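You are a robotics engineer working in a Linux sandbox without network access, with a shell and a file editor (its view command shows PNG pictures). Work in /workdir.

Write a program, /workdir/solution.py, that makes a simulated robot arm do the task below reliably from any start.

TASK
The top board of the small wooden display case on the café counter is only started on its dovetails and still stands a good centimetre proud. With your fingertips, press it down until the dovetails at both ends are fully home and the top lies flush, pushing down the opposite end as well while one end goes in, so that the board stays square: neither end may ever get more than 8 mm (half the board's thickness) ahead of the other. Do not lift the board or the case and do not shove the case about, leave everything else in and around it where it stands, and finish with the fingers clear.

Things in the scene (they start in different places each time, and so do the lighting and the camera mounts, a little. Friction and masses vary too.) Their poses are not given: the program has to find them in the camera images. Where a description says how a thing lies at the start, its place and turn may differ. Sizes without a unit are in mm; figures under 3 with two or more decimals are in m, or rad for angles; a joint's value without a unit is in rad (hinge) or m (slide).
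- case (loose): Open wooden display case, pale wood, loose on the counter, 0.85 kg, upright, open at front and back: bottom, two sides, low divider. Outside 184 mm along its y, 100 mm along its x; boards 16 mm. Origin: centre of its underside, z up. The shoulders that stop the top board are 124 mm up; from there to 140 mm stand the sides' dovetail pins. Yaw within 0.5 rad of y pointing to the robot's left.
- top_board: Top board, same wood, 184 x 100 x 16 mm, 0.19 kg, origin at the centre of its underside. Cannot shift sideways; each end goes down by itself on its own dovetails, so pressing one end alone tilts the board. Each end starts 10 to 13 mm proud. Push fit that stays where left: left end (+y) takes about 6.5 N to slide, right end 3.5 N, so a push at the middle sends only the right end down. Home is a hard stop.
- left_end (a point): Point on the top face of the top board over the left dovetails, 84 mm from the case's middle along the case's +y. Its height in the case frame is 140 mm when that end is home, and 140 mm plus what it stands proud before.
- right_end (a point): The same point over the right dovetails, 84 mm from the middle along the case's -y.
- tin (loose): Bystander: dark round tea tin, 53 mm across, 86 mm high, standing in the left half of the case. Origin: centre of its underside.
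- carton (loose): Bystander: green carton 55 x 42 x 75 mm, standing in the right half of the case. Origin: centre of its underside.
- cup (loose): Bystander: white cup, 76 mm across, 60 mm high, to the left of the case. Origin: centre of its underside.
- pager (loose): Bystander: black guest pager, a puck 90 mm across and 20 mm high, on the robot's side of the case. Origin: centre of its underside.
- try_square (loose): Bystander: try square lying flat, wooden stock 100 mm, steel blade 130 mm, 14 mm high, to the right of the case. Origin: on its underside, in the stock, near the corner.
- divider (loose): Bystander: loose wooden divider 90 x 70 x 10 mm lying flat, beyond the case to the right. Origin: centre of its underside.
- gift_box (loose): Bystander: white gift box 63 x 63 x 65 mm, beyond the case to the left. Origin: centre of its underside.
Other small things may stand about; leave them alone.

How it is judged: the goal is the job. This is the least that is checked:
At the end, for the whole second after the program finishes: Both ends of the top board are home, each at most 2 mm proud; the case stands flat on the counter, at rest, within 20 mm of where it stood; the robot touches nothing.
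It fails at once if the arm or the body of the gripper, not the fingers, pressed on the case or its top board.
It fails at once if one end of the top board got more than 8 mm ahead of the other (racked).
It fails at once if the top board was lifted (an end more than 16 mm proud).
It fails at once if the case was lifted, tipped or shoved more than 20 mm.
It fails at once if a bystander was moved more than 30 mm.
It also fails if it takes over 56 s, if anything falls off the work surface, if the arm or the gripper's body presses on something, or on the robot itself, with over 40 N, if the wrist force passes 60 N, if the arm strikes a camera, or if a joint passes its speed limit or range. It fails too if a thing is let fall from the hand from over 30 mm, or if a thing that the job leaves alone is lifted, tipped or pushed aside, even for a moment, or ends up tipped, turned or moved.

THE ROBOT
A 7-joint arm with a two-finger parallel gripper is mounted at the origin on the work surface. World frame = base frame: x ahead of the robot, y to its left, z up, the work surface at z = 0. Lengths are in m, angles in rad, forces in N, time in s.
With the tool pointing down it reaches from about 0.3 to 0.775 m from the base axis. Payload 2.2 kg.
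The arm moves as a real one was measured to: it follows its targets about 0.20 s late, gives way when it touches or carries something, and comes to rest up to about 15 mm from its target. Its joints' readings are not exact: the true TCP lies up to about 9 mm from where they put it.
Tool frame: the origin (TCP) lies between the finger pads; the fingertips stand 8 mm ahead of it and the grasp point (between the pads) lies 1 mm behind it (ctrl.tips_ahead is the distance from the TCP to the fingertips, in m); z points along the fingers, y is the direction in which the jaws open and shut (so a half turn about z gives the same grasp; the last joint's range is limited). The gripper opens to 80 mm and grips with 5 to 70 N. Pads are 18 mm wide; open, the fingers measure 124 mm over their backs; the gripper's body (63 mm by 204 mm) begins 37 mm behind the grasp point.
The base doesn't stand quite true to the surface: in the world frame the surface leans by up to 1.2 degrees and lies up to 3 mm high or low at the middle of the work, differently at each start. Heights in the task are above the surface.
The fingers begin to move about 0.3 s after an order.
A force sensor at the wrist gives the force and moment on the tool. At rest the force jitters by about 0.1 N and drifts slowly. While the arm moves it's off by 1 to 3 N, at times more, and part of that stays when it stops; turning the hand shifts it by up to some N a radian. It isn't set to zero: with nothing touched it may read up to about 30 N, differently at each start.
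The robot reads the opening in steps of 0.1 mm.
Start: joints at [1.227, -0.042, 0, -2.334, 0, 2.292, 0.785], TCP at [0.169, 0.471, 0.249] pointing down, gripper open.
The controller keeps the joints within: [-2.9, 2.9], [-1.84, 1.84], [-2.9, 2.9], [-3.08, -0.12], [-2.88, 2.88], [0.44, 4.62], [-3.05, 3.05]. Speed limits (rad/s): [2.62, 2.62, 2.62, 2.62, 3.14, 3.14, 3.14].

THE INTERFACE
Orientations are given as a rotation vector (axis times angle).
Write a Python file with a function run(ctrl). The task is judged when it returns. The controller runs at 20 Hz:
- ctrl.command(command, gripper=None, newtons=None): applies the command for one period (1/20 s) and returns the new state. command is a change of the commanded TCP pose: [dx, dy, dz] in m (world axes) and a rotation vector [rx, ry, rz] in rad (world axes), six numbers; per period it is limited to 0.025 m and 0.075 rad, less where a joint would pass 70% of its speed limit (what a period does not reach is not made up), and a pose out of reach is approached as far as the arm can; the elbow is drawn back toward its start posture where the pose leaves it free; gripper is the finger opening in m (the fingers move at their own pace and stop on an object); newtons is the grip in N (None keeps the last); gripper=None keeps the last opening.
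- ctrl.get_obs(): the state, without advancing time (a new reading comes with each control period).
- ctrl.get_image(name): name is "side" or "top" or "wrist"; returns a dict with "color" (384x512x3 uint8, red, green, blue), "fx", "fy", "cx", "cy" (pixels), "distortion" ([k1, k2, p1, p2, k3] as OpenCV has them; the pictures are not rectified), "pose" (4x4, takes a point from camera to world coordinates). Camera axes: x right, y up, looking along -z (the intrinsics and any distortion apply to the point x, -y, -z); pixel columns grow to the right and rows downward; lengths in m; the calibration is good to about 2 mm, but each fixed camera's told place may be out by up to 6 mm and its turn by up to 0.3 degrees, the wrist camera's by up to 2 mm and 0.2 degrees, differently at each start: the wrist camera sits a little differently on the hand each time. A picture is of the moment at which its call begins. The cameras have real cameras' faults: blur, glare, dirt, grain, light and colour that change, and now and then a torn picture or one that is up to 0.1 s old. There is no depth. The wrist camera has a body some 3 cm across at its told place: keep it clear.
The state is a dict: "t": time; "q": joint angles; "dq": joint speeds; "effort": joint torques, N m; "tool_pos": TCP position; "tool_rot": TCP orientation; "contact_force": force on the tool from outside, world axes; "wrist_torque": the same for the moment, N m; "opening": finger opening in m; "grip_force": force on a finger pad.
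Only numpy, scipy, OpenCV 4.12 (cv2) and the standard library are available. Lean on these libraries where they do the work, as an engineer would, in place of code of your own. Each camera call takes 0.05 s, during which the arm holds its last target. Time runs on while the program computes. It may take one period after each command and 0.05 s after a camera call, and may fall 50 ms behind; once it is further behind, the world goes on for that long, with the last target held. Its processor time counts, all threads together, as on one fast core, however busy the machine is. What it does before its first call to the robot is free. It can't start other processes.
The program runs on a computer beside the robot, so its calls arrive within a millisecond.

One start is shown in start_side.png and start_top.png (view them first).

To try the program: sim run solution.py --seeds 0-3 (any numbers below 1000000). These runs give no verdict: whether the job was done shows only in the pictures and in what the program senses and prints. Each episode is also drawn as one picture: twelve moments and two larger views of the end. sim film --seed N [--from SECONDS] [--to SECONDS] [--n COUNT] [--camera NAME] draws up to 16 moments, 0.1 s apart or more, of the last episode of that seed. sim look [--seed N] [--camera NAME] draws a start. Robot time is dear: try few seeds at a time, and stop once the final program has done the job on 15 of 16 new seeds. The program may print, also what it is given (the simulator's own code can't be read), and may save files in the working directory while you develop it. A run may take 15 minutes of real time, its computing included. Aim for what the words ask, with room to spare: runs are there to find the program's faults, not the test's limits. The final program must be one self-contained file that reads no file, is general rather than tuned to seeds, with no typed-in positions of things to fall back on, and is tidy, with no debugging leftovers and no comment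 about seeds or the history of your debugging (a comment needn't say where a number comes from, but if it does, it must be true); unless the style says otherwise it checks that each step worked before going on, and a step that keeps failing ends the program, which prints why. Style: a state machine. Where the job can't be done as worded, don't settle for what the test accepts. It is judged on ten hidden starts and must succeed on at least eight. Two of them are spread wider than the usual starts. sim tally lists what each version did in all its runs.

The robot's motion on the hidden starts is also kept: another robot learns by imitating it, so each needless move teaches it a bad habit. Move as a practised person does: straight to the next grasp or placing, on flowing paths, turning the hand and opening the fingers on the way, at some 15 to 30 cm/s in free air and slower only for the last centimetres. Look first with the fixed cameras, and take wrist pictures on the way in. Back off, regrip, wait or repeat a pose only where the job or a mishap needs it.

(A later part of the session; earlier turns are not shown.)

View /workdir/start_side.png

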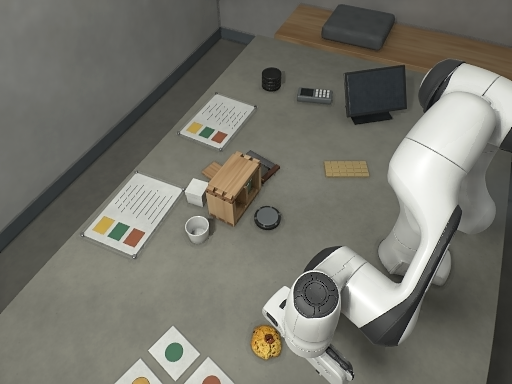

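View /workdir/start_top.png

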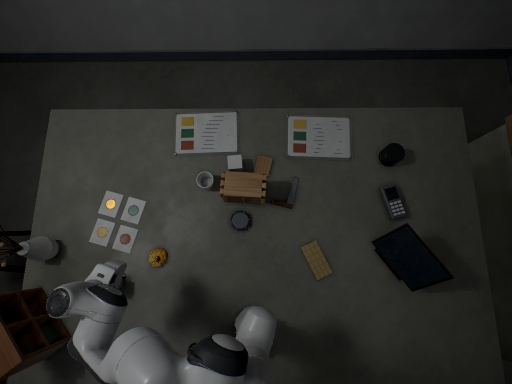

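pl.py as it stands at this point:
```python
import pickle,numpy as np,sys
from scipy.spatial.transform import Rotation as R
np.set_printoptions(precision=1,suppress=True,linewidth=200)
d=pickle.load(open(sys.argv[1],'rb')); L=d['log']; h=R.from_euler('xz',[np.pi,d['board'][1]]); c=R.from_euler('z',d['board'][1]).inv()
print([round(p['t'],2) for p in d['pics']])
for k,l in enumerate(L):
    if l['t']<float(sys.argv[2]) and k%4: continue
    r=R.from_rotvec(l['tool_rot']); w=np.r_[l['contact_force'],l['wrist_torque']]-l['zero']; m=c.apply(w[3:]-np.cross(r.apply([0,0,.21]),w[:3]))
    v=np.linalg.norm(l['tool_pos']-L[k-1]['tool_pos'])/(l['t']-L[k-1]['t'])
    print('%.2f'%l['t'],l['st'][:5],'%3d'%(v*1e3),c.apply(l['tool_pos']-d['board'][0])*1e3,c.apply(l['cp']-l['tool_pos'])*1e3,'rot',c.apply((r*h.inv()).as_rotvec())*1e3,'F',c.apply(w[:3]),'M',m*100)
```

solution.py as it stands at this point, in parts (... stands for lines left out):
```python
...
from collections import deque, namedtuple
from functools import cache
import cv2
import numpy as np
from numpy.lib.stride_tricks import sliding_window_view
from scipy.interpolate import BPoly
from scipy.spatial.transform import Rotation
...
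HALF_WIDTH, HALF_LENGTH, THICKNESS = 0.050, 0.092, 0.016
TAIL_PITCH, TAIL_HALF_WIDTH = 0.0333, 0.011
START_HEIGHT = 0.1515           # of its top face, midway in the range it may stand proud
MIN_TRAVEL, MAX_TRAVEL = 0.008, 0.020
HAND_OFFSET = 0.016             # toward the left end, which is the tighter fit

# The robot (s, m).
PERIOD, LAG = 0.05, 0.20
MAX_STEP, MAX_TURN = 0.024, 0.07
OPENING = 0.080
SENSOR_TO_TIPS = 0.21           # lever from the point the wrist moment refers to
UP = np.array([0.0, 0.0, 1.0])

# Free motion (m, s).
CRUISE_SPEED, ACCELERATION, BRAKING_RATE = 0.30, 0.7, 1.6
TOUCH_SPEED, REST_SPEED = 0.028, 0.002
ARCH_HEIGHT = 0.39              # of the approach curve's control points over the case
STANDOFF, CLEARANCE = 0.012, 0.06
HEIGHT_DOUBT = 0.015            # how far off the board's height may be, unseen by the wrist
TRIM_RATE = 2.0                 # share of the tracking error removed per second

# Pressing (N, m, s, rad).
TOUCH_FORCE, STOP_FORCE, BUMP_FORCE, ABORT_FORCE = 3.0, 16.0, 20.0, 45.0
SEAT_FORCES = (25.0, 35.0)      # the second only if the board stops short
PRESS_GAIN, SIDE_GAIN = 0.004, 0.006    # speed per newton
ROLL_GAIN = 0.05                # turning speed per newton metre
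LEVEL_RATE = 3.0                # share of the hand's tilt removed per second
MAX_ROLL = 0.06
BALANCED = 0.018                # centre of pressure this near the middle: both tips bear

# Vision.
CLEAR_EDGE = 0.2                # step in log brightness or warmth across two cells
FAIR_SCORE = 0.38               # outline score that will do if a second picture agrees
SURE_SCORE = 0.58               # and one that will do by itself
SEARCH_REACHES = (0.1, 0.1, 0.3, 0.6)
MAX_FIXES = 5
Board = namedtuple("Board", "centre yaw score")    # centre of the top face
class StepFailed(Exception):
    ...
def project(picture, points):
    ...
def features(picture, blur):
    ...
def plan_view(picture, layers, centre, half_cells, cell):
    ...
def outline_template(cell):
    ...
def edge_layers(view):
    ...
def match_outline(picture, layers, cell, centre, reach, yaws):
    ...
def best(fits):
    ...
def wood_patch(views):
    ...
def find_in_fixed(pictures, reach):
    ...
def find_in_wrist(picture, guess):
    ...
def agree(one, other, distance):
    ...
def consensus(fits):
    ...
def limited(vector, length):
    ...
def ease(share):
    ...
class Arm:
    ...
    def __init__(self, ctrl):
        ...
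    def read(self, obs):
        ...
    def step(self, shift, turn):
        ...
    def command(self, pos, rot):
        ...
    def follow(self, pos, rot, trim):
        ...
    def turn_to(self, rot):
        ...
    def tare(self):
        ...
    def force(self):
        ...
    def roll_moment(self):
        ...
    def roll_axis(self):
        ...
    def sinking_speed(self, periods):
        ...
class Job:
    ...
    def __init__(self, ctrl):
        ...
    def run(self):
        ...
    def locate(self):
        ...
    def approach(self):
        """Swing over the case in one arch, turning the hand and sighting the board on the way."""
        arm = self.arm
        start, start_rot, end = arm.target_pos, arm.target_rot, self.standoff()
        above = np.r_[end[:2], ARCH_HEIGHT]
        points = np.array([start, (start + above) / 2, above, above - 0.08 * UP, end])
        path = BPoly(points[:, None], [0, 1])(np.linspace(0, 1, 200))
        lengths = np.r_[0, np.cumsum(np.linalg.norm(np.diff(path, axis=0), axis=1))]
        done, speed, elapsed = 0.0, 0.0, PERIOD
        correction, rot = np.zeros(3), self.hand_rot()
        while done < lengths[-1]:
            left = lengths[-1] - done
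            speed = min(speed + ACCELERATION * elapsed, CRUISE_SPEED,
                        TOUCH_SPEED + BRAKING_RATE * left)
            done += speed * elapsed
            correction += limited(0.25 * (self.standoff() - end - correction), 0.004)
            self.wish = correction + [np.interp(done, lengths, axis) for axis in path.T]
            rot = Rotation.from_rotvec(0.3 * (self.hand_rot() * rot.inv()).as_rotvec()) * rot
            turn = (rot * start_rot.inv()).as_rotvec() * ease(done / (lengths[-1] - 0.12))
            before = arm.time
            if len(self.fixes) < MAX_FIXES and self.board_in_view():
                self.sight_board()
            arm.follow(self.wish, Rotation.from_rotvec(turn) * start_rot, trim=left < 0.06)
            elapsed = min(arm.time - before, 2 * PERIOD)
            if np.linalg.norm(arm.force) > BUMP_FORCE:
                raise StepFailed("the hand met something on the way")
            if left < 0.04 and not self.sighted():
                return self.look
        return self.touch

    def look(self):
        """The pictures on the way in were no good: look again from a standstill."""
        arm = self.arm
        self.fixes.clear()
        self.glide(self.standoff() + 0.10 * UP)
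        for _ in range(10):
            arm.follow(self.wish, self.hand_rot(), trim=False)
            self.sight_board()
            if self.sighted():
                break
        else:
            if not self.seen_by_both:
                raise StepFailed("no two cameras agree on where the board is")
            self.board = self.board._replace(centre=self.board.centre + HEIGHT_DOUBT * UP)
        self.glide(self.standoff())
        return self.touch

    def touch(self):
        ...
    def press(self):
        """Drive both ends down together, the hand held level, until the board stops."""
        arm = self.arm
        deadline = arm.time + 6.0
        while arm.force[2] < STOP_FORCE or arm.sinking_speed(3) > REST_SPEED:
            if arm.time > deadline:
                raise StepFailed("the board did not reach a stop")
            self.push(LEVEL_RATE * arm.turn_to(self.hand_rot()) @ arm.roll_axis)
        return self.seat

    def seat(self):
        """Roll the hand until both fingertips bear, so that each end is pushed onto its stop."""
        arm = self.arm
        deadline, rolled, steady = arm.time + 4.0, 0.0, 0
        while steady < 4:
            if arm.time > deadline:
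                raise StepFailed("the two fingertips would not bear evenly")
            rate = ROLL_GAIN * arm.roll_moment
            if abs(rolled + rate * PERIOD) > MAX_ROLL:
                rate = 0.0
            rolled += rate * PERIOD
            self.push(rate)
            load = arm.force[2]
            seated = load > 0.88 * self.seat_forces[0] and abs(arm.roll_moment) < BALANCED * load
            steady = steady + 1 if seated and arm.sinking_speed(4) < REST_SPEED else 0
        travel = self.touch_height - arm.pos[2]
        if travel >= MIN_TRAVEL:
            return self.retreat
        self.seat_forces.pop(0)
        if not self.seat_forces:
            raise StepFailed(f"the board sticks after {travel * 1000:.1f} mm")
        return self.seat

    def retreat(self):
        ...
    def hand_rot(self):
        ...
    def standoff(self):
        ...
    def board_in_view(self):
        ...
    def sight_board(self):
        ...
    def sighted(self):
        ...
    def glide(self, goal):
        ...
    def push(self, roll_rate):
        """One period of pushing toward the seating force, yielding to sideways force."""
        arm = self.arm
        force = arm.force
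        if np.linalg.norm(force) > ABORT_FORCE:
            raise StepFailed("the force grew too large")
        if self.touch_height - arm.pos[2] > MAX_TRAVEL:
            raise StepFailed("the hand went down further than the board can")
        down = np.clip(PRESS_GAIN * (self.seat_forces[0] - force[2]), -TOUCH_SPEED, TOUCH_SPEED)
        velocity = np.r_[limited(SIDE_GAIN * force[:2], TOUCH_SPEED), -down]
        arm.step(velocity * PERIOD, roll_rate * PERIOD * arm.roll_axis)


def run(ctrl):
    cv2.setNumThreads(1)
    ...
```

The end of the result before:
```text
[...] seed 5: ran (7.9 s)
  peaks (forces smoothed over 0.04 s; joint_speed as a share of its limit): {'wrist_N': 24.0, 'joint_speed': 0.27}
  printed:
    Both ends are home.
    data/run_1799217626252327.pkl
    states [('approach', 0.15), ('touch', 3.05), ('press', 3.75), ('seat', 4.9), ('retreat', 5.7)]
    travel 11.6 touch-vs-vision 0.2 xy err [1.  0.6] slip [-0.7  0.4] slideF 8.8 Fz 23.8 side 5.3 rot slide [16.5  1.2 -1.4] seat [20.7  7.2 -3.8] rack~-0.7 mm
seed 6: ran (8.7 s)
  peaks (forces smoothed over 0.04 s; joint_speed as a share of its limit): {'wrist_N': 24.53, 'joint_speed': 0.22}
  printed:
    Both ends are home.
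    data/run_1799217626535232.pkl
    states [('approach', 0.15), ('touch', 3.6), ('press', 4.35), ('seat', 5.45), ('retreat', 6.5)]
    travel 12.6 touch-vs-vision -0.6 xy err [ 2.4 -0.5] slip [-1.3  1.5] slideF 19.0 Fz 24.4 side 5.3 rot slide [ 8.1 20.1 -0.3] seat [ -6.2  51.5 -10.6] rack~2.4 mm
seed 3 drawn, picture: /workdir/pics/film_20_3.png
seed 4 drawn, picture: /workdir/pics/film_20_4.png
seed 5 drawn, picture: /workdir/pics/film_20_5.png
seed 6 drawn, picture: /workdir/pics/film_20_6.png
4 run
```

```bash
cd /workdir; python3 pl.py data/run_1799217625419302.pkl 4.2 | tail -62; python3 pl.py data/run_1799217626252327.pkl 3.0 | tail -72 | head -56
```

```text
3.74 touch  28 [-0.8 15.5 21.8] [ 7.8 -2.1 -6.1] rot [-0.9  3.9 -4.1] F [-0.5 -0.   0.2] M [ 1.2 -9.6 -0.9]
3.94 touch  25 [ 0.5 15.5 16.7] [ 6.6 -1.9 -6.6] rot [-0.4  2.  -2.3] F [-1.  -0.  -0.2] M [  1.4 -18.7  -0.6]
4.14 touch  26 [ 1.3 15.4 11.5] [ 5.5 -1.6 -7. ] rot [-0.4  1.2 -0.9] F [-0.7 -0.4 -0. ] M [  7.1 -13.7   0.1]
4.24 touch  26 [ 1.6 15.3  8.8] [ 4.9 -1.4 -7.2] rot [-0.5  1.1 -0.5] F [-0.6 -0.7 -0.4] M [ 14.9 -11.9   0.2]
4.29 touch  24 [ 1.8 15.2  7.6] [ 4.5 -1.2 -7.4] rot [-0.7  1.1 -0.5] F [-2.6  0.   2.7] M [-12.5  -8.3 -10.3]
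4.34 touch  14 [ 1.8 15.2  6.9] [ 4.4 -1.1 -8. ] rot [-0.5  1.3 -1. ] F [-2.5  0.4  3.2] M [-12.9  -7.5  -8.6]
4.39 touch   7 [ 1.8 15.1  6.5] [ 4.1 -1.  -9.1] rot [-0.2  1.2 -1.6] F [-2.8  0.5  3.5] M [-13.3 -12.3 -10.8]
4.44 press   6 [ 1.9 15.1  6.2] [  3.2  -0.8 -10.1] rot [ 0.3  1.  -2.4] F [-2.9  0.4  3.7] M [-11.1  -7.6 -11.2]
4.49 press   8 [ 1.9 15.1  5.8] [  2.3  -0.7 -11.1] rot [ 0.7  0.9 -3.1] F [-3.1  0.8  3.6] M [-18.8  -8.5 -11.9]
4.54 press  12 [ 1.9 15.1  5.1] [  1.4  -0.4 -11.9] rot [ 1.1  1.  -3.5] F [-3.1  1.   3.5] M [-20.5  -7.9 -12.3]
4.59 press  11 [ 2.  15.   4.6] [  0.4  -0.1 -12.7] rot [ 1.5  1.  -3.5] F [-4.4  0.8  7.8] M [11.1 -2.7 -5.2]
4.64 press   2 [ 1.9 15.   4.5] [ -0.9   0.2 -14. ] rot [ 2.4  0.6 -3.2] F [-4.2  1.   7.7] M [14.6 -6.2 -6.6]
4.69 press   2 [ 1.9 15.   4.3] [ -2.1   0.5 -15.3] rot [ 3.  -0.2 -3. ] F [-3.9  1.   8.6] M [21.6  0.5 -4.7]
4.74 press   5 [ 1.9 15.   4.1] [ -3.2   0.8 -16.4] rot [ 3.1 -1.5 -3. ] F [-3.2  0.9  8.8] M [22.1  1.2 -6.1]
4.79 press   8 [ 1.8 15.1  3.7] [ -4.1   1.  -17.4] rot [ 2.7 -3.6 -3. ] F [-2.8  0.2  9.4] M [32.1 -4.4 -6.9]
4.84 press  10 [ 1.8 15.2  3.2] [ -4.9   1.  -18.3] rot [ 2.  -6.3 -3. ] F [-1.8  0.7  9.2] M [16.5  1.1 -9.5]
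4.89 press  11 [ 1.7 15.3  2.6] [ -5.4   1.1 -19.2] rot [ 1.1 -9.4 -2.9] F [-1.1  0.7  8.7] M [ 12.7   2.9 -10.6]
4.94 press  12 [ 1.7 15.3  2. ] [ -5.7   1.2 -20. ] rot [  0.2 -12.3  -2.8] F [-1.2  0.6  8.6] M [ 14.1  -6.1 -12.3]
4.99 press  14 [ 1.6 15.4  1.3] [ -6.    1.3 -20.7] rot [ -0.6 -14.9  -2.6] F [-0.7  0.4  8.5] M [ 18.7  -3.1 -14.3]
5.04 press  16 [ 1.6 15.5  0.5] [ -6.2   1.4 -21.2] rot [ -1.4 -17.   -2.5] F [-0.3  0.5  8.4] M [ 13.1   1.5 -15.6]
5.09 press  18 [ 1.6 15.5 -0.4] [ -6.2   1.4 -21.7] rot [ -2.  -18.7  -2.5] F [-0.4  1.1  8.5] M [  0.3  -2.  -14.8]
5.14 press  21 [ 1.5 15.6 -1.5] [ -6.3   1.7 -22. ] rot [ -2.6 -20.   -2.6] F [-0.1  0.8  8.4] M [  4.7   1.5 -11.4]
5.19 press  23 [ 1.5 15.7 -2.7] [ -6.4   1.9 -22.3] rot [ -3.  -20.8  -2.6] F [-0.4  0.1  8.5] M [14.9 -5.2 -8.5]
5.24 press  24 [ 1.5 15.7 -3.9] [ -6.5   1.8 -22.4] rot [ -3.4 -21.4  -2.7] F [ 0.3 -0.3  8.2] M [17.5 10.4 -6.8]
5.29 press  15 [ 1.6 15.8 -4.7] [ -6.5   1.7 -23.1] rot [ -3.8 -22.3  -2.5] F [-6.3  0.7 19.2] M [-88.6  11.5 -26.7]
5.34 press   0 [ 1.6 15.8 -4.6] [ -7.8   1.9 -24.3] rot [ -3.6 -22.6  -2.7] F [-5.6  1.3 17.8] M [-72.4   4.6 -22.8]
5.39 press   0 [ 1.6 15.7 -4.7] [ -9.2   2.2 -25.6] rot [ -3.4 -22.8  -2.8] F [-6.4  2.2 19.6] M [-81.8   2.7 -25.2]
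5.44 press   0 [ 1.6 15.7 -4.7] [-10.5   2.6 -26.7] rot [ -3.3 -23.3  -2.9] F [-6.3  2.3 20.4] M [-85.6   5.8 -25.6]
5.49 seat   1 [ 1.5 15.8 -4.8] [-11.8   3.1 -27.5] rot [ -3.4 -24.7  -3. ] F [-5.4  2.  20.6] M [-84.9  13.7 -23.3]
5.54 seat   3 [ 1.5 15.8 -4.9] [-13.    3.5 -28.3] rot [ -3.8 -26.8  -3. ] F [-5.1  1.8 20.4] M [-85.2   8.5 -20.3]
5.59 seat   5 [ 1.4 15.9 -5.2] [-14.3   3.9 -28.9] rot [ -4.5 -29.5  -3. ] F [-4.2  1.9 21. ] M [-95.   17.7 -19.2]
5.64 seat   3 [ 1.4 15.9 -5.3] [-15.5   4.4 -29.6] rot [ -5.3 -32.8  -3. ] F [-5.   2.  22.8] M [-108.4   16.3  -21.4]
5.69 seat   2 [ 1.3 16.  -5.4] [-16.8   4.9 -30. ] rot [ -6.2 -36.3  -3. ] F [-3.8  0.9 21.9] M [-93.4  13.  -15.7]
5.74 seat   1 [ 1.2 16.  -5.4] [-17.8   5.1 -30.6] rot [ -7.2 -40.2  -3.1] F [-3.3  0.6 22.4] M [-91.4  18.  -13.3]
5.79 seat   1 [ 1.2 16.1 -5.5] [-18.8   5.2 -31. ] rot [ -8.3 -44.1  -3.1] F [-3.2  0.5 22.6] M [-98.4  10.3 -11.3]
5.84 seat   1 [ 1.1 16.1 -5.5] [-19.7   5.4 -31.5] rot [ -9.3 -47.9  -3.1] F [-2.8  0.4 22.4] M [-98.8   9.   -9. ]
5.89 seat   1 [ 1.1 16.2 -5.6] [-20.5   5.4 -31.9] rot [-10.3 -51.5  -3.1] F [-2.4 -0.  22.3] M [-92.4   9.   -6.7]
5.94 seat   1 [ 1.  16.2 -5.6] [-21.1   5.4 -32.4] rot [-11.2 -54.8  -3.2] F [-1.9 -0.  22.6] M [-88.2  12.1  -4.7]
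5.99 seat   1 [ 1.  16.2 -5.6] [-21.7   5.3 -32.9] rot [-12.  -57.8  -3.2] F [-1.5 -0.5 22.9] M [-64.7  12.5  -1.3]
6.04 seat   0 [ 1.  16.3 -5.7] [-22.1   5.2 -33.3] rot [-12.7 -60.4  -3.2] F [-0.8 -0.5 22.7] M [-47.3  18.4   2.7]
6.09 seat   0 [ 0.9 16.3 -5.7] [-22.3   5.  -33.8] rot [-13.3 -62.6  -3.1] F [-0.4 -0.4 22.9] M [-27.2  19.    3.3]
6.14 seat   0 [ 0.9 16.3 -5.7] [-22.4   4.9 -34.2] rot [-13.9 -64.2  -2.9] F [-0.2 -0.6 22.7] M [-4.1 16.8 -0.3]
6.19 seat   0 [ 0.9 16.3 -5.7] [-22.4   4.7 -34.6] rot [-14.3 -65.5  -2.8] F [-0.4 -0.4 23.4] M [ 8.  13.7 -1.1]
6.24 seat   0 [ 0.9 16.3 -5.7] [-22.5   4.6 -35. ] rot [-14.5 -66.5  -2.7] F [-0.2 -0.4 23.5] M [16.6 17.7 -1.7]
6.29 retre   0 [ 0.9 16.3 -5.7] [-21.7   4.4 -33.9] rot [-14.6 -67.2  -2.8] F [-0.4 -0.4 24. ] M [19.7 15.3 -1.1]
6.34 retre   0 [ 0.9 16.3 -5.7] [-19.3   3.8 -30.9] rot [-14.6 -67.7  -2.9] F [-0.3 -0.5 23.8] M [20.9 15.8  1.2]
6.39 retre   0 [ 0.9 16.3 -5.6] [-15.6   2.9 -26.2] rot [-14.5 -67.8  -2.9] F [-0.1 -0.6 22.9] M [15.9 17.2  1.8]
6.44 retre   1 [ 0.9 16.3 -5.6] [-10.8   1.7 -20.2] rot [-14.3 -68.   -3. ] F [ 0.2 -0.7 20.5] M [ 7.6 14.7  2.7]
6.49 retre   2 [ 1.  16.3 -5.5] [ -5.2   0.4 -13.2] rot [-14.2 -68.3  -3.1] F [ 0.1 -0.7 17.6] M [-1.8 14.5  3.8]
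6.54 retre   3 [ 1.1 16.2 -5.3] [ 1.  -1.1 -5.3] rot [-14.  -68.2  -3.2] F [-0.9 -0.5 14.5] M [-14.6  12.9   4.4]
6.59 retre   7 [ 1.2 16.2 -5. ] [ 4.8 -2.   2.9] rot [-12.6 -65.   -3.3] F [ 0.9 -1.1  4.8] M [-22.6 -12.6  10.3]
6.64 retre   7 [ 1.2 16.2 -4.6] [ 4.8 -2.  11.4] rot [ -9.8 -57.6  -3.5] F [ 0.2 -0.9  1.4] M [ 1.  -4.9  6.3]
6.69 retre  11 [ 1.  16.3 -4.1] [ 5.  -2.1 19.8] rot [ -5.6 -46.   -3.5] F [-0.7 -0.3 -0.9] M [ 7.9 -4.9  0.6]
6.74 retre  28 [ 1.2 16.4 -2.6] [ 4.7 -2.2 26.9] rot [ -1.4 -35.3  -3.4] F [-1.3  0.8 -0.5] M [-14.5 -15.2  -0.2]
6.79 retre  56 [ 2.5 16.1 -0.1] [ 3.5 -2.  32.4] rot [  1.9 -27.6  -3.3] F [-1.3  0.5 -1.9] M [ -9.2 -18.5   0.4]
6.84 retre  83 [ 4.2 15.8  3.6] [ 1.8 -1.7 35.8] rot [  4.7 -22.1  -3.1] F [-0.1  0.3 -1.1] M [-7.4  4.3  0.2]
6.89 retre 108 [ 6.  15.5  8.8] [-0.  -1.3 36.8] rot [  7.3 -18.6  -3. ] F [ 0.2  0.8 -0.3] M [-18.4   8.1   0.3]
6.94 retre 128 [ 7.7 15.2 15. ] [-1.7 -1.1 35.3] rot [  9.7 -16.8  -2.8] F [0.7 0.9 0.7] M [-20.4  16.9   0.5]
6.99 retre 140 [ 9.  15.1 21.9] [-3.1 -0.9 31.4] rot [ 11.9 -16.6  -2.7] F [ 1.6 -0.3  0.3] M [ 3.1 35.4  1.1]
7.04 retre 142 [10.  15.  28.9] [-4.  -0.9 25.4] rot [ 13.7 -17.5  -2.7] F [-0.2 -0.2  0.4] M [ 1.9 -0.8  1.3]
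7.09 retre 132 [10.6 15.  35.5] [-4.6 -0.9 18.8] rot [ 15.2 -19.2  -2.7] F [-0.6 -0.5  0. ] M [  7.5 -11.5   0.6]
7.14 retre 112 [10.8 15.1 41.1] [-4.8 -0.9 13.2] rot [ 16.2 -21.5  -2.7] F [ 0.  -0.5  0.4] M [7.3 2.8 1.4]
3.00 appro  34 [-0.7 13.5 25.4] [ 5.3  9.3 -5.5] rot [-6.7  0.4 -2.7] F [ 2.  -0.6  0.1] M [  3.6  31.3 -54.2]
3.05 touch  31 [-0.5 14.  23.9] [ 5.2  9.1 -5.4] rot [-5.2  0.5 -1.8] F [-0.3 -0.4 -0.5] M [ 5.6 -5.6  0.1]
3.10 touch  29 [-0.4 14.5 22.5] [ 5.1  8.8 -5.4] rot [-4.   0.5 -1.1] F [-0.7 -0.1  0.2] M [  1.4 -13.8   0.3]
3.15 touch  27 [-0.2 14.9 21.2] [ 5.   8.6 -5.5] rot [-3.1  0.5 -0.4] F [-0.4 -0.8  0.2] M [16.  -7.7 -0.4]
3.20 touch  26 [-0.1 15.2 20. ] [ 4.9  8.3 -5.6] rot [-2.2  0.4  0.1] F [ 0.2 -0.5  0.8] M [ 9.4  5.6 -0. ]
3.25 touch  25 [-0.  15.5 18.7] [ 4.8  8.1 -5.8] rot [-1.5  0.4  0.4] F [-0.6 -0.3  0.8] M [  4.  -10.2   0.4]
3.30 touch  25 [ 0.  15.8 17.5] [ 4.8  7.9 -5.9] rot [-0.9  0.4  0.7] F [-0.7 -0.4  1.2] M [  7.2 -13.   -0.1]
3.35 touch  25 [ 0.1 16.  16.2] [ 4.7  7.7 -6.1] rot [-0.4  0.4  0.8] F [-0.4 -0.   0.5] M [-2.2 -6.5  0.4]
3.40 touch  26 [ 0.2 16.2 14.9] [ 4.6  7.5 -6.2] rot [0.  0.5 0.9] F [-0.6 -0.5 -0.1] M [  7.9 -11.6  -0.5]
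3.45 touch  26 [ 0.3 16.4 13.6] [ 4.5  7.3 -6.2] rot [0.4 0.7 0.9] F [-0.8 -0.9  0. ] M [ 15.6 -17.1   0.3]
3.50 touch  27 [ 0.3 16.6 12.2] [ 4.4  7.1 -6.3] rot [0.7 0.8 0.9] F [-0.4 -0.7 -0.5] M [ 10.8 -10.3  -1.2]
3.55 touch  27 [ 0.4 16.7 10.9] [ 4.3  6.9 -6.3] rot [1.  1.  0.8] F [-0.  -0.7  0. ] M [11.4  0.1 -0.1]
3.60 touch  27 [ 0.5 16.8  9.5] [ 4.2  6.7 -6.4] rot [1.3 1.3 0.8] F [-1.  -0.1 -0.1] M [  0.6 -20.9  -0.7]
3.65 touch  22 [ 0.6 17.   8.4] [ 4.   6.5 -6.7] rot [1.8 1.3 1. ] F [-2.7 -2.4  4.7] M [ 23.3 -12.4  10.7]
3.70 touch   3 [ 0.6 16.9  8.2] [ 4.   6.4 -7.9] rot [2.3 2.  1.5] F [-2.3 -2.1  4.5] M [17.4 -2.4 10.7]
3.75 press   1 [ 0.6 17.   8.2] [ 3.3  5.8 -9.2] rot [2.8 2.5 2. ] F [-2.3 -3.   5.5] M [26.7 -1.6 11.6]
3.80 press   1 [ 0.6 17.   8.1] [  2.5   4.9 -10.6] rot [3.4 3.  2.2] F [-2.5 -3.4  5.8] M [31.  -1.2 12.5]
3.85 press   1 [ 0.6 17.   8.1] [  1.8   3.9 -11.9] rot [4.  3.6 2.2] F [-2.6 -3.8  5.7] M [36.2 -2.4 13.5]
3.90 press   1 [ 0.6 17.   8. ] [  1.    2.7 -13.3] rot [4.5 4.2 2.1] F [-2.8 -3.4  5.6] M [29.6 -6.3 12.5]
3.95 press   2 [ 0.6 16.9  7.9] [  0.2   1.7 -14.6] rot [4.9 4.7 1.9] F [-2.9 -3.4  6.1] M [31.8 -7.7 12.6]
4.00 press   5 [ 0.6 16.9  7.6] [ -0.6   0.7 -15.7] rot [5.8 4.8 1.7] F [-2.1 -2.5  6.2] M [23.6  0.6 11.4]
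4.05 press   9 [ 0.5 17.   7.2] [ -1.2  -0.  -16.6] rot [7.2 4.2 1.6] F [-1.6 -2.2  8.3] M [14.5  6.   8.1]
4.10 press   7 [ 0.5 16.9  6.8] [ -1.7  -0.7 -17.6] rot [8.7 3.4 1.5] F [-2.2 -2.3  8.7] M [11.2 -6.2 11.2]
4.15 press   7 [ 0.5 16.9  6.4] [ -2.3  -1.4 -18.7] rot [10.1  2.7  1.4] F [-1.5 -2.2  8.3] M [13.7 -6.4 13.8]
4.20 press   8 [ 0.4 16.9  6. ] [ -2.7  -2.  -19.6] rot [11.6  1.8  1.3] F [-1.1 -1.8  8.5] M [11.8 -7.5 17.8]
4.25 press   9 [ 0.4 16.9  5.5] [ -3.   -2.6 -20.6] rot [13.2  0.8  1.3] F [-0.7 -0.9  8.7] M [ 1.1 -3.8 19.1]
4.30 press  11 [ 0.3 16.9  4.9] [ -3.2  -2.8 -21.4] rot [14.7 -0.2  1.2] F [-0.8 -1.2  9. ] M [ 14.9 -13.9  21. ]
4.35 press  14 [ 0.3 16.9  4.2] [ -3.4  -3.2 -22.1] rot [16.  -1.1  1.2] F [ 0.  -0.3  9.1] M [ 3.1 -0.6 21.1]
4.40 press  16 [ 0.3 16.9  3.4] [ -3.3  -3.3 -22.6] rot [16.8 -1.7  1.2] F [ 0.5 -0.2  9. ] M [ 5.5  3.8 22.5]
4.45 press  19 [ 0.2 17.   2.4] [ -3.1  -3.4 -23.1] rot [17.3 -1.9  1.2] F [0.2 0.4 9.3] M [-4.  -5.  22.3]
4.50 press  21 [ 0.2 17.   1.3] [ -3.1  -3.3 -23.4] rot [17.3 -1.9  1.2] F [0.  0.1 8.8] M [  5.  -10.2  21.3]
4.55 press  23 [ 0.2 17.1  0.2] [ -3.   -3.3 -23.6] rot [17.1 -1.6  1.3] F [ 0.3 -0.5  8.9] M [ 20.8 -10.8  20.2]
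4.60 press  25 [ 0.2 17.1 -1.1] [ -2.9  -3.5 -23.8] rot [16.8 -1.4  1.4] F [1.1 0.3 8.8] M [ 6.8  0.2 20.4]
4.65 press  26 [ 0.2 17.1 -2.4] [ -2.6  -3.4 -23.8] rot [16.5 -1.2  1.4] F [1.2 1.  8.6] M [ 0.1  0.2 19.2]
4.70 press   7 [ 0.3 17.2 -2.8] [ -2.3  -3.2 -24.9] rot [16.9 -1.3  1.3] F [-3.3 -4.1 13.7] M [58.1  4.5 15.9]
4.75 press   0 [ 0.2 17.2 -2.8] [ -3.2  -4.3 -26.3] rot [17.1 -1.   1.2] F [-3.2 -4.  14.9] M [58.4  3.7 17.4]
4.80 press   0 [ 0.2 17.2 -2.8] [ -4.   -5.4 -27.6] rot [17.3 -0.7  1.1] F [-3.  -4.2 15.5] M [58.4  3.6 20.3]
4.85 press   1 [ 0.2 17.2 -2.9] [ -4.8  -6.5 -29. ] rot [17.4 -0.5  1. ] F [-2.7 -3.8 16.3] M [56.2  1.5 22.7]
4.90 seat   1 [ 0.2 17.1 -2.9] [ -5.6  -7.6 -30.3] rot [17.4 -0.2  1. ] F [-2.2 -3.2 16.9] M [58.8  3.  22.6]
4.95 seat   1 [ 0.1 17.1 -3. ] [ -6.3  -8.5 -31.7] rot [17.3 -0.2  1.3] F [-2.  -2.8 17.6] M [60.3  0.1 14.8]
5.00 seat   1 [ 0.1 17.1 -3. ] [ -6.8  -9.3 -33. ] rot [17.5  0.   1.2] F [-2.  -2.7 18.2] M [68.5  1.8 17.2]
5.05 seat   2 [ 0.1 17.  -3.2] [ -7.4 -10.1 -34.3] rot [18.3 -0.2  1.1] F [-3.2 -3.7 21. ] M [81.9  2.4 20.4]
5.10 seat   1 [ 0.1 17.  -3.2] [ -8.3 -11.2 -35. ] rot [19.4 -0.6  1. ] F [-2.4 -2.3 21.4] M [32.6  2.4 26.3]
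5.15 seat   1 [ 0.1 17.  -3.3] [ -9.  -11.8 -35.7] rot [20.4 -1.4  1.4] F [-2.  -1.6 23. ] M [-13.8   2.4  14. ]
5.20 seat   0 [ 0.  17.  -3.3] [ -9.6 -12.3 -36.1] rot [21.4 -2.2  1.8] F [-1.6 -0.7 23.4] M [-55.3   0.1  -2.6]
5.25 seat   0 [ 0.  17.  -3.3] [-10.1 -12.5 -36.4] rot [22.1 -2.9  2.3] F [-1.2  0.3 23.8] M [-92.4   0.3 -17.9]
5.30 seat   0 [-0.  17.  -3.3] [-10.4 -12.4 -36.6] rot [22.4 -3.3  2.9] F [-0.7  0.6 23.6] M [-102.9    6.9  -20. ]
5.35 seat   1 [-0.1 17.  -3.3] [-10.5 -12.2 -36.9] rot [22.3 -3.8  3.9] F [-0.6  0.7 23.7] M [-100.7    2.8  -24.9]
5.40 seat   0 [-0.1 17.  -3.3] [-10.7 -12.  -37.1] rot [21.9 -4.3  3.8] F [-0.7  0.2 23.5] M [-78.8   1.8 -24.9]
5.45 seat   0 [-0.1 17.  -3.3] [-10.9 -11.9 -37.4] rot [21.4 -4.9  3.8] F [-0.7 -0.3 23.5] M [-50.3   6.1 -23.1]
5.50 seat   0 [-0.1 17.  -3.3] [-11.1 -12.  -37.7] rot [21.1 -5.4  3.8] F [-0.8 -0.7 23.7] M [-26.9   7.  -19.6]
5.55 seat   0 [-0.1 17.  -3.3] [-11.3 -12.2 -38. ] rot [20.8 -6.   3.8] F [-0.6 -1.  23.5] M [ -9.1  11.7 -19.1]
5.60 seat   0 [-0.2 17.  -3.3] [-11.5 -12.6 -38.3] rot [20.7 -6.6  3.8] F [-0.6 -1.1 23.7] M [ -1.8  11.2 -18.3]
5.65 seat   0 [-0.2 17.  -3.4] [-11.6 -12.9 -38.5] rot [20.7 -7.2  3.8] F [-0.9 -1.2 23.6] M [  1.7   4.4 -18.4]
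5.70 retre   0 [-0.2 17.  -3.4] [-11.1 -12.3 -37.4] rot [20.8 -7.8  3.8] F [-0.4 -1.  23.9] M [ -2.7  11.7 -19.9]
5.75 retre   0 [-0.2 17.  -3.4] [ -9.8 -10.8 -34.3] rot [20.9 -8.3  3.8] F [-0.4 -0.6 23.8] M [-12.4   9.9 -19.6]
```

```bash
cd /workdir; python3 - <<'E'
s=open('solution.py').read()
def rep(a,b):
    global s
    assert s.count(a)==1,a
    s=s.replace(a,b)
rep('0.004, 0.006    #','0.004, 0.005    #')
rep('UP = np.array','YIELD_RADIUS = 0.25             # the hand gives way sideways about a point this far up\nUP = np.array')
rep('self.push(LEVEL_RATE * arm.turn_to(self.hand_rot()) @ arm.roll_axis)','self.push()')
rep('self.push(rate)','self.push(roll_rate=rate)')
a=s.index('    def push('); b=s.index('        arm = self.arm\n        force = arm.force')
s=s[:a]+'''    def push(self, roll_rate=None):
        """One period of pushing toward the seating force, the hand level unless told to roll.

        Under load the wrist bends and would shove the case sideways; the target is swung
        about the wrist to take that force off without tilting the hand.
        """
'''+s[b:]
rep('''        velocity = np.r_[limited(SIDE_GAIN * force[:2], TOUCH_SPEED), -down]
        arm.step(velocity * PERIOD, roll_rate * PERIOD * arm.roll_axis)''','''        velocity = np.r_[limited(SIDE_GAIN * force[:2], TOUCH_SPEED), -down]
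        spin = LEVEL_RATE * arm.turn_to(self.hand_rot()) * [1, 1, 0]
        if roll_rate is not None:
            spin += (roll_rate - spin @ arm.roll_axis) * arm.roll_axis
        spin += np.cross(velocity, UP) / YIELD_RADIUS
        arm.step(velocity * PERIOD, spin * PERIOD)''')
open('solution.py','w').write(s)
E
cat solution.py wrap.txt > dev.py; sim run dev.py --seeds 4-7 | grep -v fix | tee out.txt;  python3 pl.py $(grep -m1 -o 'data/.*pkl' out.txt) 4.2 | tail -60
```

```text
seed 4: ran (9.05 s)
  peaks (forces smoothed over 0.04 s; joint_speed as a share of its limit): {'wrist_N': 26.77, 'joint_speed': 0.22}
  printed:
    Both ends are home.
    data/run_1799217690017444.pkl
    states [('approach', 0.15), ('touch', 3.5), ('press', 4.3), ('seat', 5.3), ('retreat', 6.85)]
    travel 12.6 touch-vs-vision -1.5 xy err [ 1.7 -0.4] slip [-1.2  0.7] slideF 18.4 Fz 27.1 side 7.7 rot slide [ 3.2 -6.   2.4] seat [-16.5  -7.6  -8.4] rack~3.3 mm
seed 5: ran (8.35 s)
  peaks (forces smoothed over 0.04 s; joint_speed as a share of its limit): {'wrist_N': 25.09, 'joint_speed': 0.27}
  printed:
    Both ends are home.
    data/run_1799217688989045.pkl
    states [('approach', 0.15), ('touch', 3.05), ('press', 3.75), ('seat', 4.8), ('retreat', 6.15)]
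    travel 11.7 touch-vs-vision 0.2 xy err [1.  0.6] slip [-0.5  0.1] slideF 15.6 Fz 25.2 side 7.2 rot slide [ 5.4 -9.3 -1.4] seat [20.  -2.9 -4.4] rack~-2.4 mm
seed 6: ran (8.7 s)
  peaks (forces smoothed over 0.04 s; joint_speed as a share of its limit): {'wrist_N': 27.04, 'joint_speed': 0.22}
  printed:
    Both ends are home.
    data/run_1799217688435454.pkl
    states [('approach', 0.15), ('touch', 3.6), ('press', 4.35), ('seat', 5.4), ('retreat', 6.5)]
    travel 12.9 touch-vs-vision -0.6 xy err [ 2.4 -0.5] slip [-0.8  1. ] slideF 17.6 Fz 26.8 side 5.3 rot slide [ 4.3 -7.3 -0.5] seat [-9.4 -5.6 -9.4] rack~2.3 mm
seed 7: ran (7.85 s)
  peaks (forces smoothed over 0.04 s; joint_speed as a share of its limit): {'wrist_N': 24.55, 'joint_speed': 0.26}
  printed:
    Both ends are home.
    data/run_1799217687825824.pkl
    states [('approach', 0.15), ('touch', 2.8), ('press', 3.65), ('seat', 4.75), ('retreat', 5.65)]
    travel 12.3 touch-vs-vision -2.5 xy err [0.2 0.3] slip [-0.4  0.1] slideF 15.9 Fz 24.5 side 6.0 rot slide [ 6.8 -3.5  0.2] seat [14.  -6.3  2. ] rack~-1.2 mm
seed 4 drawn, picture: /workdir/pics/film_24_4.png
seed 5 drawn, picture: /workdir/pics/film_24_5.png
seed 6 drawn, picture: /workdir/pics/film_24_6.png
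seed 7 drawn, picture: /workdir/pics/film_24_7.png
4 run
4.75 press   8 [ 1.4 15.2  3.6] [ -1.8   0.1 -20.1] rot [ 3.4  1.9 -3.3] F [-1.   0.   8.8] M [20.6 -4.8 -6. ]
4.80 press  12 [ 1.4 15.3  3. ] [ -2.1   0.  -20.9] rot [ 3.4  2.3 -3.1] F [-1.  -0.2  9. ] M [24.4 -8.2 -8.5]
4.85 press  17 [ 1.4 15.3  2.1] [ -2.3  -0.  -21.4] rot [ 3.3  2.9 -3. ] F [-0.8  0.6  9.3] M [ 13.5  -3.1 -12.8]
4.90 press  20 [ 1.4 15.4  1.1] [ -2.5   0.  -21.8] rot [ 3.1  3.5 -2.7] F [-0.6  0.6  8.5] M [ 15.7  -1.5 -17.6]
4.95 press  23 [ 1.4 15.4 -0.1] [ -2.7   0.1 -22. ] rot [ 2.9  4.2 -2.5] F [-1.5  1.2  8.7] M [  6.9 -17.8 -22.5]
5.00 press  25 [ 1.4 15.5 -1.4] [ -3.1   0.4 -22.1] rot [ 2.6  5.  -2.2] F [-1.1  1.   8.7] M [  9.9  -9.9 -22.2]
5.05 press  27 [ 1.4 15.5 -2.8] [ -3.3   0.6 -22.2] rot [ 2.5  5.7 -2.2] F [-0.9  1.2  8.1] M [  3.3  -4.7 -22.6]
5.10 press  24 [ 1.5 15.6 -4. ] [ -3.6   0.8 -22.3] rot [ 2.4  6.1 -2.1] F [-6.3  2.8 19.1] M [-107.2    3.8  -26.5]
5.15 press   1 [ 1.5 15.6 -4.1] [ -4.9   1.4 -23.4] rot [ 2.6  6.  -2.2] F [-6.6  3.8 17. ] M [-84.3  -8.7 -26.2]
5.20 press   0 [ 1.5 15.6 -4.1] [ -6.1   2.1 -24.8] rot [ 2.9  6.  -2.3] F [-6.9  2.9 18.4] M [-85.1  -6.1 -28. ]
5.25 press   0 [ 1.5 15.6 -4.1] [ -7.4   2.7 -26.1] rot [ 3.2  6.  -2.4] F [-7.2  2.7 19.6] M [-92.   -2.8 -29.1]
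5.30 seat   1 [ 1.4 15.6 -4.2] [ -8.7   3.1 -27.2] rot [ 3.5  6.  -2.5] F [-6.9  2.5 19.8] M [-94.5  -3.6 -27.7]
5.35 seat   1 [ 1.4 15.6 -4.2] [ -9.9   3.6 -28.1] rot [ 3.8  6.  -2.6] F [-6.1  1.9 19.8] M [-92.   -6.4 -24.1]
5.40 seat   1 [ 1.4 15.6 -4.3] [-11.2   4.  -29.1] rot [ 4.1  6.  -2.7] F [-5.4  1.7 19.8] M [-96.7  -7.  -20.2]
5.45 seat   1 [ 1.3 15.7 -4.3] [-12.5   4.4 -30.1] rot [ 4.3  6.1 -2.7] F [-4.7  1.4 19.6] M [-98.9  -8.4 -17.5]
5.50 seat   1 [ 1.3 15.7 -4.4] [-13.7   4.7 -31.1] rot [ 4.6  6.1 -2.8] F [-3.9  0.8 19.9] M [-96.5  -6.  -13.6]
5.55 seat   1 [ 1.2 15.7 -4.4] [-14.6   4.9 -32.1] rot [ 4.8  6.2 -2.8] F [-3.2  0.4 19.9] M [-98.   -8.3 -11.3]
5.60 seat   1 [ 1.2 15.7 -4.5] [-15.4   5.  -33.1] rot [ 5.   6.2 -2.9] F [-2.4  0.3 19.9] M [-103.5   -5.2   -7.7]
5.65 seat   1 [ 1.2 15.8 -4.5] [-15.9   5.  -34.1] rot [ 5.2  6.3 -2.9] F [-1.8 -0.2 19.7] M [-99.5  -4.4  -5.1]
5.70 seat   0 [ 1.1 15.8 -4.5] [-16.3   5.  -35.1] rot [ 5.4  6.3 -3. ] F [-1.4 -0.5 19.9] M [-97.7  -8.5  -2.8]
5.75 seat   0 [ 1.1 15.8 -4.6] [-16.7   4.8 -36.1] rot [ 5.6  6.3 -3. ] F [-0.9 -0.7 19.7] M [-100.1   -7.8   -0.6]
5.80 seat   0 [ 1.1 15.8 -4.6] [-16.9   4.6 -37.1] rot [ 5.7  6.1 -3.1] F [-0.9 -0.8 20. ] M [-97.9  -7.6  -1. ]
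5.85 seat   2 [ 1.1 15.8 -4.7] [-17.1   4.4 -37.9] rot [ 5.4  5.5 -2.8] F [-1.3 -0.3 20.3] M [-100.8  -14.4   -1.8]
5.90 seat   5 [ 1.  15.9 -5. ] [-17.3   4.3 -38.6] rot [ 4.3  4.8 -1.2] F [-1.3 -0.4 20.9] M [-97.5 -13.   -2.2]
5.95 seat   4 [ 0.9 15.9 -5.2] [-17.6   4.2 -39.2] rot [2.5 4.3 1.3] F [-4.   1.  25.7] M [-123.1  -14.3  -13.3]
6.00 seat   2 [ 0.9 15.9 -5.3] [-18.5   4.4 -39. ] rot [0.6 4.7 2.9] F [-4.   1.1 26.1] M [-119.8   -7.8  -16.9]
6.05 seat   2 [ 0.8 15.9 -5.4] [-19.4   4.6 -38.7] rot [-1.7  5.1  3.8] F [-3.   1.2 25.5] M [-121.9   -1.5  -14. ]
6.10 seat   2 [ 0.7 16.  -5.5] [-20.1   4.9 -38.4] rot [-4.4  5.8  4.8] F [-2.3  1.  24.7] M [-120.5   -8.6  -10. ]
6.15 seat   2 [ 0.7 16.  -5.7] [-20.6   5.1 -38.4] rot [-7.2  6.6  6. ] F [-0.9  0.2 22.8] M [-107.9   -8.    -6. ]
6.20 seat   3 [ 0.6 16.1 -5.8] [-20.8   5.1 -38.7] rot [-9.9  7.2  7.4] F [-0.   0.1 22.6] M [-107.1   -7.5   -2.3]
6.25 seat   2 [ 0.5 16.1 -5.9] [-20.8   5.1 -39.1] rot [-12.7   7.7   8.5] F [-0.  -0.3 22.3] M [-98.1 -15.5  -2.1]
6.30 seat   2 [ 0.5 16.2 -6. ] [-20.8   5.  -39.5] rot [-15.2   7.7   8.9] F [-0.3 -0.9 23.9] M [-40.7 -14.3  -2.7]
6.35 seat   0 [ 0.6 16.2 -6. ] [-20.8   4.8 -39.7] rot [-16.2   7.8   8.8] F [-0.7 -0.9 24.9] M [ 13.9 -15.1   3.9]
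6.40 seat   0 [ 0.6 16.2 -6.1] [-21.    4.5 -39.7] rot [-16.7   7.9   8.8] F [-0.6 -0.9 25.5] M [37.1 -9.5  5.2]
6.45 seat   0 [ 0.6 16.2 -6.1] [-21.2   4.3 -39.6] rot [-17.1   8.    8.7] F [-0.6 -0.7 25.7] M [53.3 -7.9  6.9]
6.50 seat   0 [ 0.6 16.2 -6.1] [-21.3   4.1 -39.4] rot [-17.3   8.    8.7] F [-0.8 -0.4 26.1] M [60.3 -8.4  8.1]
6.55 seat   0 [ 0.6 16.2 -6.1] [-21.5   4.  -39.2] rot [-17.3   8.    8.7] F [-1.  -0.5 26.5] M [63.6 -9.5  6.9]
6.60 seat   0 [ 0.6 16.2 -6.1] [-21.8   3.9 -38.9] rot [-17.2   8.    8.7] F [-1.1 -0.  27. ] M [50.7 -7.8  8.3]
6.65 seat   0 [ 0.6 16.2 -6.1] [-22.    3.9 -38.5] rot [-17.    7.9   8.6] F [-1.3 -0.  27.1] M [44.5 -8.6 10.4]
6.70 seat   0 [ 0.6 16.2 -6.1] [-22.3   3.9 -38.1] rot [-16.8   7.8   8.5] F [-1.2 -0.  26.7] M [35.8 -8.8 10.9]
6.75 seat   0 [ 0.6 16.1 -6.1] [-22.6   3.9 -37.7] rot [-16.7   7.8   8.5] F [-1.   0.1 26.3] M [22.9 -9.6 12. ]
6.80 seat   0 [ 0.5 16.2 -6.1] [-22.9   3.9 -37.5] rot [-16.5   7.6   8.4] F [-0.7  0.2 26. ] M [ 13.4 -10.2  13. ]
6.85 retre   0 [ 0.5 16.1 -6.1] [-22.    3.8 -36.4] rot [-16.4   7.4   8.4] F [-0.6  0.2 25.7] M [  7.7 -10.6  13.2]
6.90 retre   0 [ 0.5 16.1 -6.1] [-19.7   3.3 -33.3] rot [-16.4   7.    8.4] F [-0.3  0.1 25.3] M [ 3.4 -5.9 14.9]
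6.95 retre   1 [ 0.6 16.1 -6. ] [-16.1   2.5 -28.5] rot [-16.3   6.7   8.3] F [-0.6  0.1 24.2] M [-3.8 -7.4 15.5]
7.00 retre   1 [ 0.6 16.1 -5.9] [-11.4   1.5 -22.4] rot [-16.2   6.4   8.2] F [-1.   0.  21.8] M [-11.9 -10.6  17.4]
7.05 retre   2 [ 0.7 16.1 -5.8] [ -5.8   0.4 -15.1] rot [-16.    5.9   8.1] F [-1.3  0.4 18.9] M [-28.4 -10.1  18.8]
7.10 retre   3 [ 0.8 16.1 -5.7] [ 0.3 -0.9 -7. ] rot [-15.9   5.3   8. ] F [-1.6  0.4 14.9] M [-33.1 -14.2  12.9]
7.15 retre   4 [ 0.9 16.  -5.5] [ 5.2 -1.9  1.6] rot [-15.8   4.6   7.9] F [-1.7  0.9 10.8] M [-34.  -10.2  -5.2]
7.20 retre   6 [ 1.1 16.  -5.3] [ 5.  -1.9 10.5] rot [-14.8   3.6   6.4] F [-3.   0.8  6.6] M [-25.4 -13.8 -10.8]
7.25 retre   9 [ 1.5 15.9 -5. ] [ 4.7 -1.8 19.2] rot [-11.9   1.8   2.3] F [-3.2  1.3  2.6] M [ -9.8 -12.  -12.5]
7.30 retre  21 [ 2.2 15.4 -4.3] [ 4.  -1.3 27.4] rot [-10.1  -0.6   1. ] F [-0.1 -0.1 -0.3] M [ 7.6  3.2 -0.4]
7.35 retre  46 [ 3.4 14.5 -2.5] [ 2.7 -0.4 33.8] rot [-10.2  -3.6   0.7] F [-0.4 -0.2 -0.9] M [ 7.2 -7.6  0.3]
7.40 retre  72 [ 4.7 13.6  0.7] [ 1.5  0.5 38. ] rot [-9.9 -4.7 -0.2] F [-0.9 -0.1 -1.1] M [  2.1 -16.3  -0.1]
7.45 retre 103 [ 5.9 12.9  5.7] [ 0.2  1.2 39.2] rot [-9.1 -4.9 -1. ] F [-1.   0.2 -1.2] M [ -4.8 -20.5   0.2]
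7.50 retre 131 [ 7.2 12.5 12.1] [-1.1  1.6 37.6] rot [-8.  -5.3 -1.6] F [-1.4 -0.2 -0.2] M [  6.8 -29.    0. ]
7.55 retre 149 [ 8.4 12.2 19.5] [-2.3  1.9 33.3] rot [-7.  -6.5 -1.9] F [-0.2 -0.1  0.7] M [ 3.7 -2.3 -0.7]
7.60 retre 153 [ 9.3 12.1 27.2] [-3.2  2.  26.8] rot [-6.1 -8.4 -2. ] F [-0.1  0.6  1.5] M [-11.1  -1.   -0.2]
7.65 retre 144 [ 9.9 12.2 34.4] [-3.7  1.9 19.6] rot [ -5.5 -10.8  -2. ] F [-0.1  1.7  1.1] M [-35.   -2.1  -0.9]
7.70 retre 122 [10.1 12.3 40.5] [-3.9  1.8 13.5] rot [ -5.1 -13.6  -2. ] F [0.6 0.2 1.2] M [-1.6 14.3  0.6]
```

```bash
cd /workdir; cat > t3.py <<'E'
from solution import *
import pickle,glob,time
from scipy.optimize import least_squares
from scipy.ndimage import map_coordinates
np.set_printoptions(precision=1,suppress=True,linewidth=200)
def model():
    P=[];N=[]
    for o in(-1,1):
        for y in np.linspace(-.072,.072,25): P.append((o*.05,y,0));N.append((o,0,0))
        for x in(-1,0,1):
            for d in(-.007,0,.007): P.append((x*TAIL_PITCH+d,o*.092,0));N.append((0,o,0))
    return np.array(P),np.array(N,float)
P,N=model()
def refine(pic,b):
    L=features(pic,1.0); x=np.r_[b.centre,0,0,0]; R0=Rotation.from_rotvec(b.yaw*UP)
    pose=lambda x,p:x[:3]+(R0*Rotation.from_rotvec(x[3:])).apply(p.reshape(-1,3)).reshape(p.shape)
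    for rng in(.004,.002):
        s=np.arange(-rng,rng+1e-5,.00025)
        px=project(pic,pose(x,P[:,None]+s[:,None]*N[:,None]))
        v=cv2.remap(L,px.astype('f4'),None,cv2.INTER_LINEAR,borderMode=cv2.BORDER_REPLICATE)
        v[...,0]=np.exp(v[...,0]);v[...,0]/=v[:,:1,0]
        g=-np.gradient(v,axis=1); g=np.maximum(g.max(-1),0)
        k=g.argmax(1); ok=(k>0)&(k<len(s)-1)&(g.max(1)>.01)
        w=np.maximum(g-.6*g.max(1,keepdims=True),0)+1e-12; e=(px*w[...,None]).sum(1)/w.sum(1)[:,None]
        ok&=(px.min((1,2))>1)&(px[...,0].max(1)<510)&(px[...,1].max(1)<298)
        t=np.cross(N,UP); tp=project(pic,pose(x,P+.001*t))-project(pic,pose(x,P)); n=tp[:,::-1]*[1,-1]; n/=np.linalg.norm(n,axis=1)[:,None]
        r=least_squares(lambda x:((project(pic,pose(x,P))-e)*n).sum(1)[ok],x,loss='soft_l1',f_scale=.4,x_scale=[1]*3+[10]*3); x=r.x
    return x,np.median(abs(r.fun)),ok.sum()
for f in sorted(glob.glob('data/run*')):
    d=pickle.load(open(f,'rb')); b=Board(*d['board']); S=[l for l in d['log'] if l['st']=='seat'][-1]
    h=Rotation.from_euler('xz',[np.pi,b.yaw]); roll=(h.inv()*Rotation.from_rotvec(S['tool_rot'])).as_rotvec()[0]
    W=[p for p in d['pics'] if p['name']=='wrist']; rs=[refine(p,find_in_wrist(p,b)) for p in W]
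    print(b.centre*1e3,'seat %.1f'%(roll*1e3),'vis',np.array([r[0][3] for r in rs])*1e3,'res',np.array([r[1] for r in rs]),[int(r[2]) for r in rs])
E
OPENBLAS_NUM_THREADS=1 python3 t3.py
```

```text
[ 513.2 -182.2  153. ] seat 0.2 vis [  37.6    4.    17.1   16.6   22.3 -951.2] res [0.4 0.3 0.3 0.4 0.3 0.2] [64, 62, 63, 62, 59, 23]
[ 490.  -163.4  154.5] seat 12.2 vis [  23.6   39.6   -4.5   -9.2   -6.9 -204.5] res [0.3 0.3 0.3 0.3 0.4 0. ] [68, 58, 68, 65, 64, 4]
[486.8  74.7 157.5] seat -4.9 vis [   16.5    -1.8     8.7    -7.1   -29.3 -1875.5] res [0.2 0.2 0.2 0.4 0.4 0. ] [64, 64, 61, 68, 66, 4]
[ 513.6 -182.4  154.5] seat 0.8 vis [    4.3    40.     -2.7     7.1    15.9 -1054.4] res [0.1 0.5 0.2 0.3 0.4 0.6] [68, 62, 61, 64, 64, 26]
[475.3 -62.6 160.5] seat -14.5 vis [-26.    3.8  33.1 -38.1 -27.1 301.8] res [0.2 0.2 0.3 0.5 0.5 0. ] [55, 65, 58, 63, 62, 10]
[522.1 178.5 157.5] seat 20.7 vis [  28.1   14.6   24.2    2.1  -19.1 -184.3] res [0.3 0.3 0.3 0.3 0.3 0. ] [63, 68, 54, 66, 64, 3]
[496.4 -81.2 159. ] seat -6.2 vis [  -3.7   19.3   57.4   71.3    6.7 -698.8] res [0.3 0.3 0.5 0.8 0.5 0.3] [63, 68, 62, 56, 58, 24]
[473.4 253.1 163.5] seat 14.0 vis [   49.     62.7    30.8    18.     16.8 -1091.5] res [0.2 0.3 0.3 0.2 0.3 0.3] [68, 65, 56, 66, 65, 20]
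[496.4 -81.2 159. ] seat -9.4 vis [  -3.7   19.3   57.4   71.3    6.7 -838.2] res [0.3 0.3 0.5 0.8 0.5 0.3] [63, 68, 62, 56, 58, 26]
[522.1 178.5 157.5] seat 20.0 vis [  28.1   14.6   24.2    2.1  -19.1 -194.5] res [0.3 0.3 0.3 0.3 0.3 0. ] [63, 68, 54, 66, 64, 3]
[475.  -62.3 160.5] seat -16.5 vis [ -14.1    2.1   37.1  -38.4  -24.6 -843.7] res [0.2 0.2 0.5 0.5 0.4 0.1] [65, 66, 61, 63, 60, 26]
```

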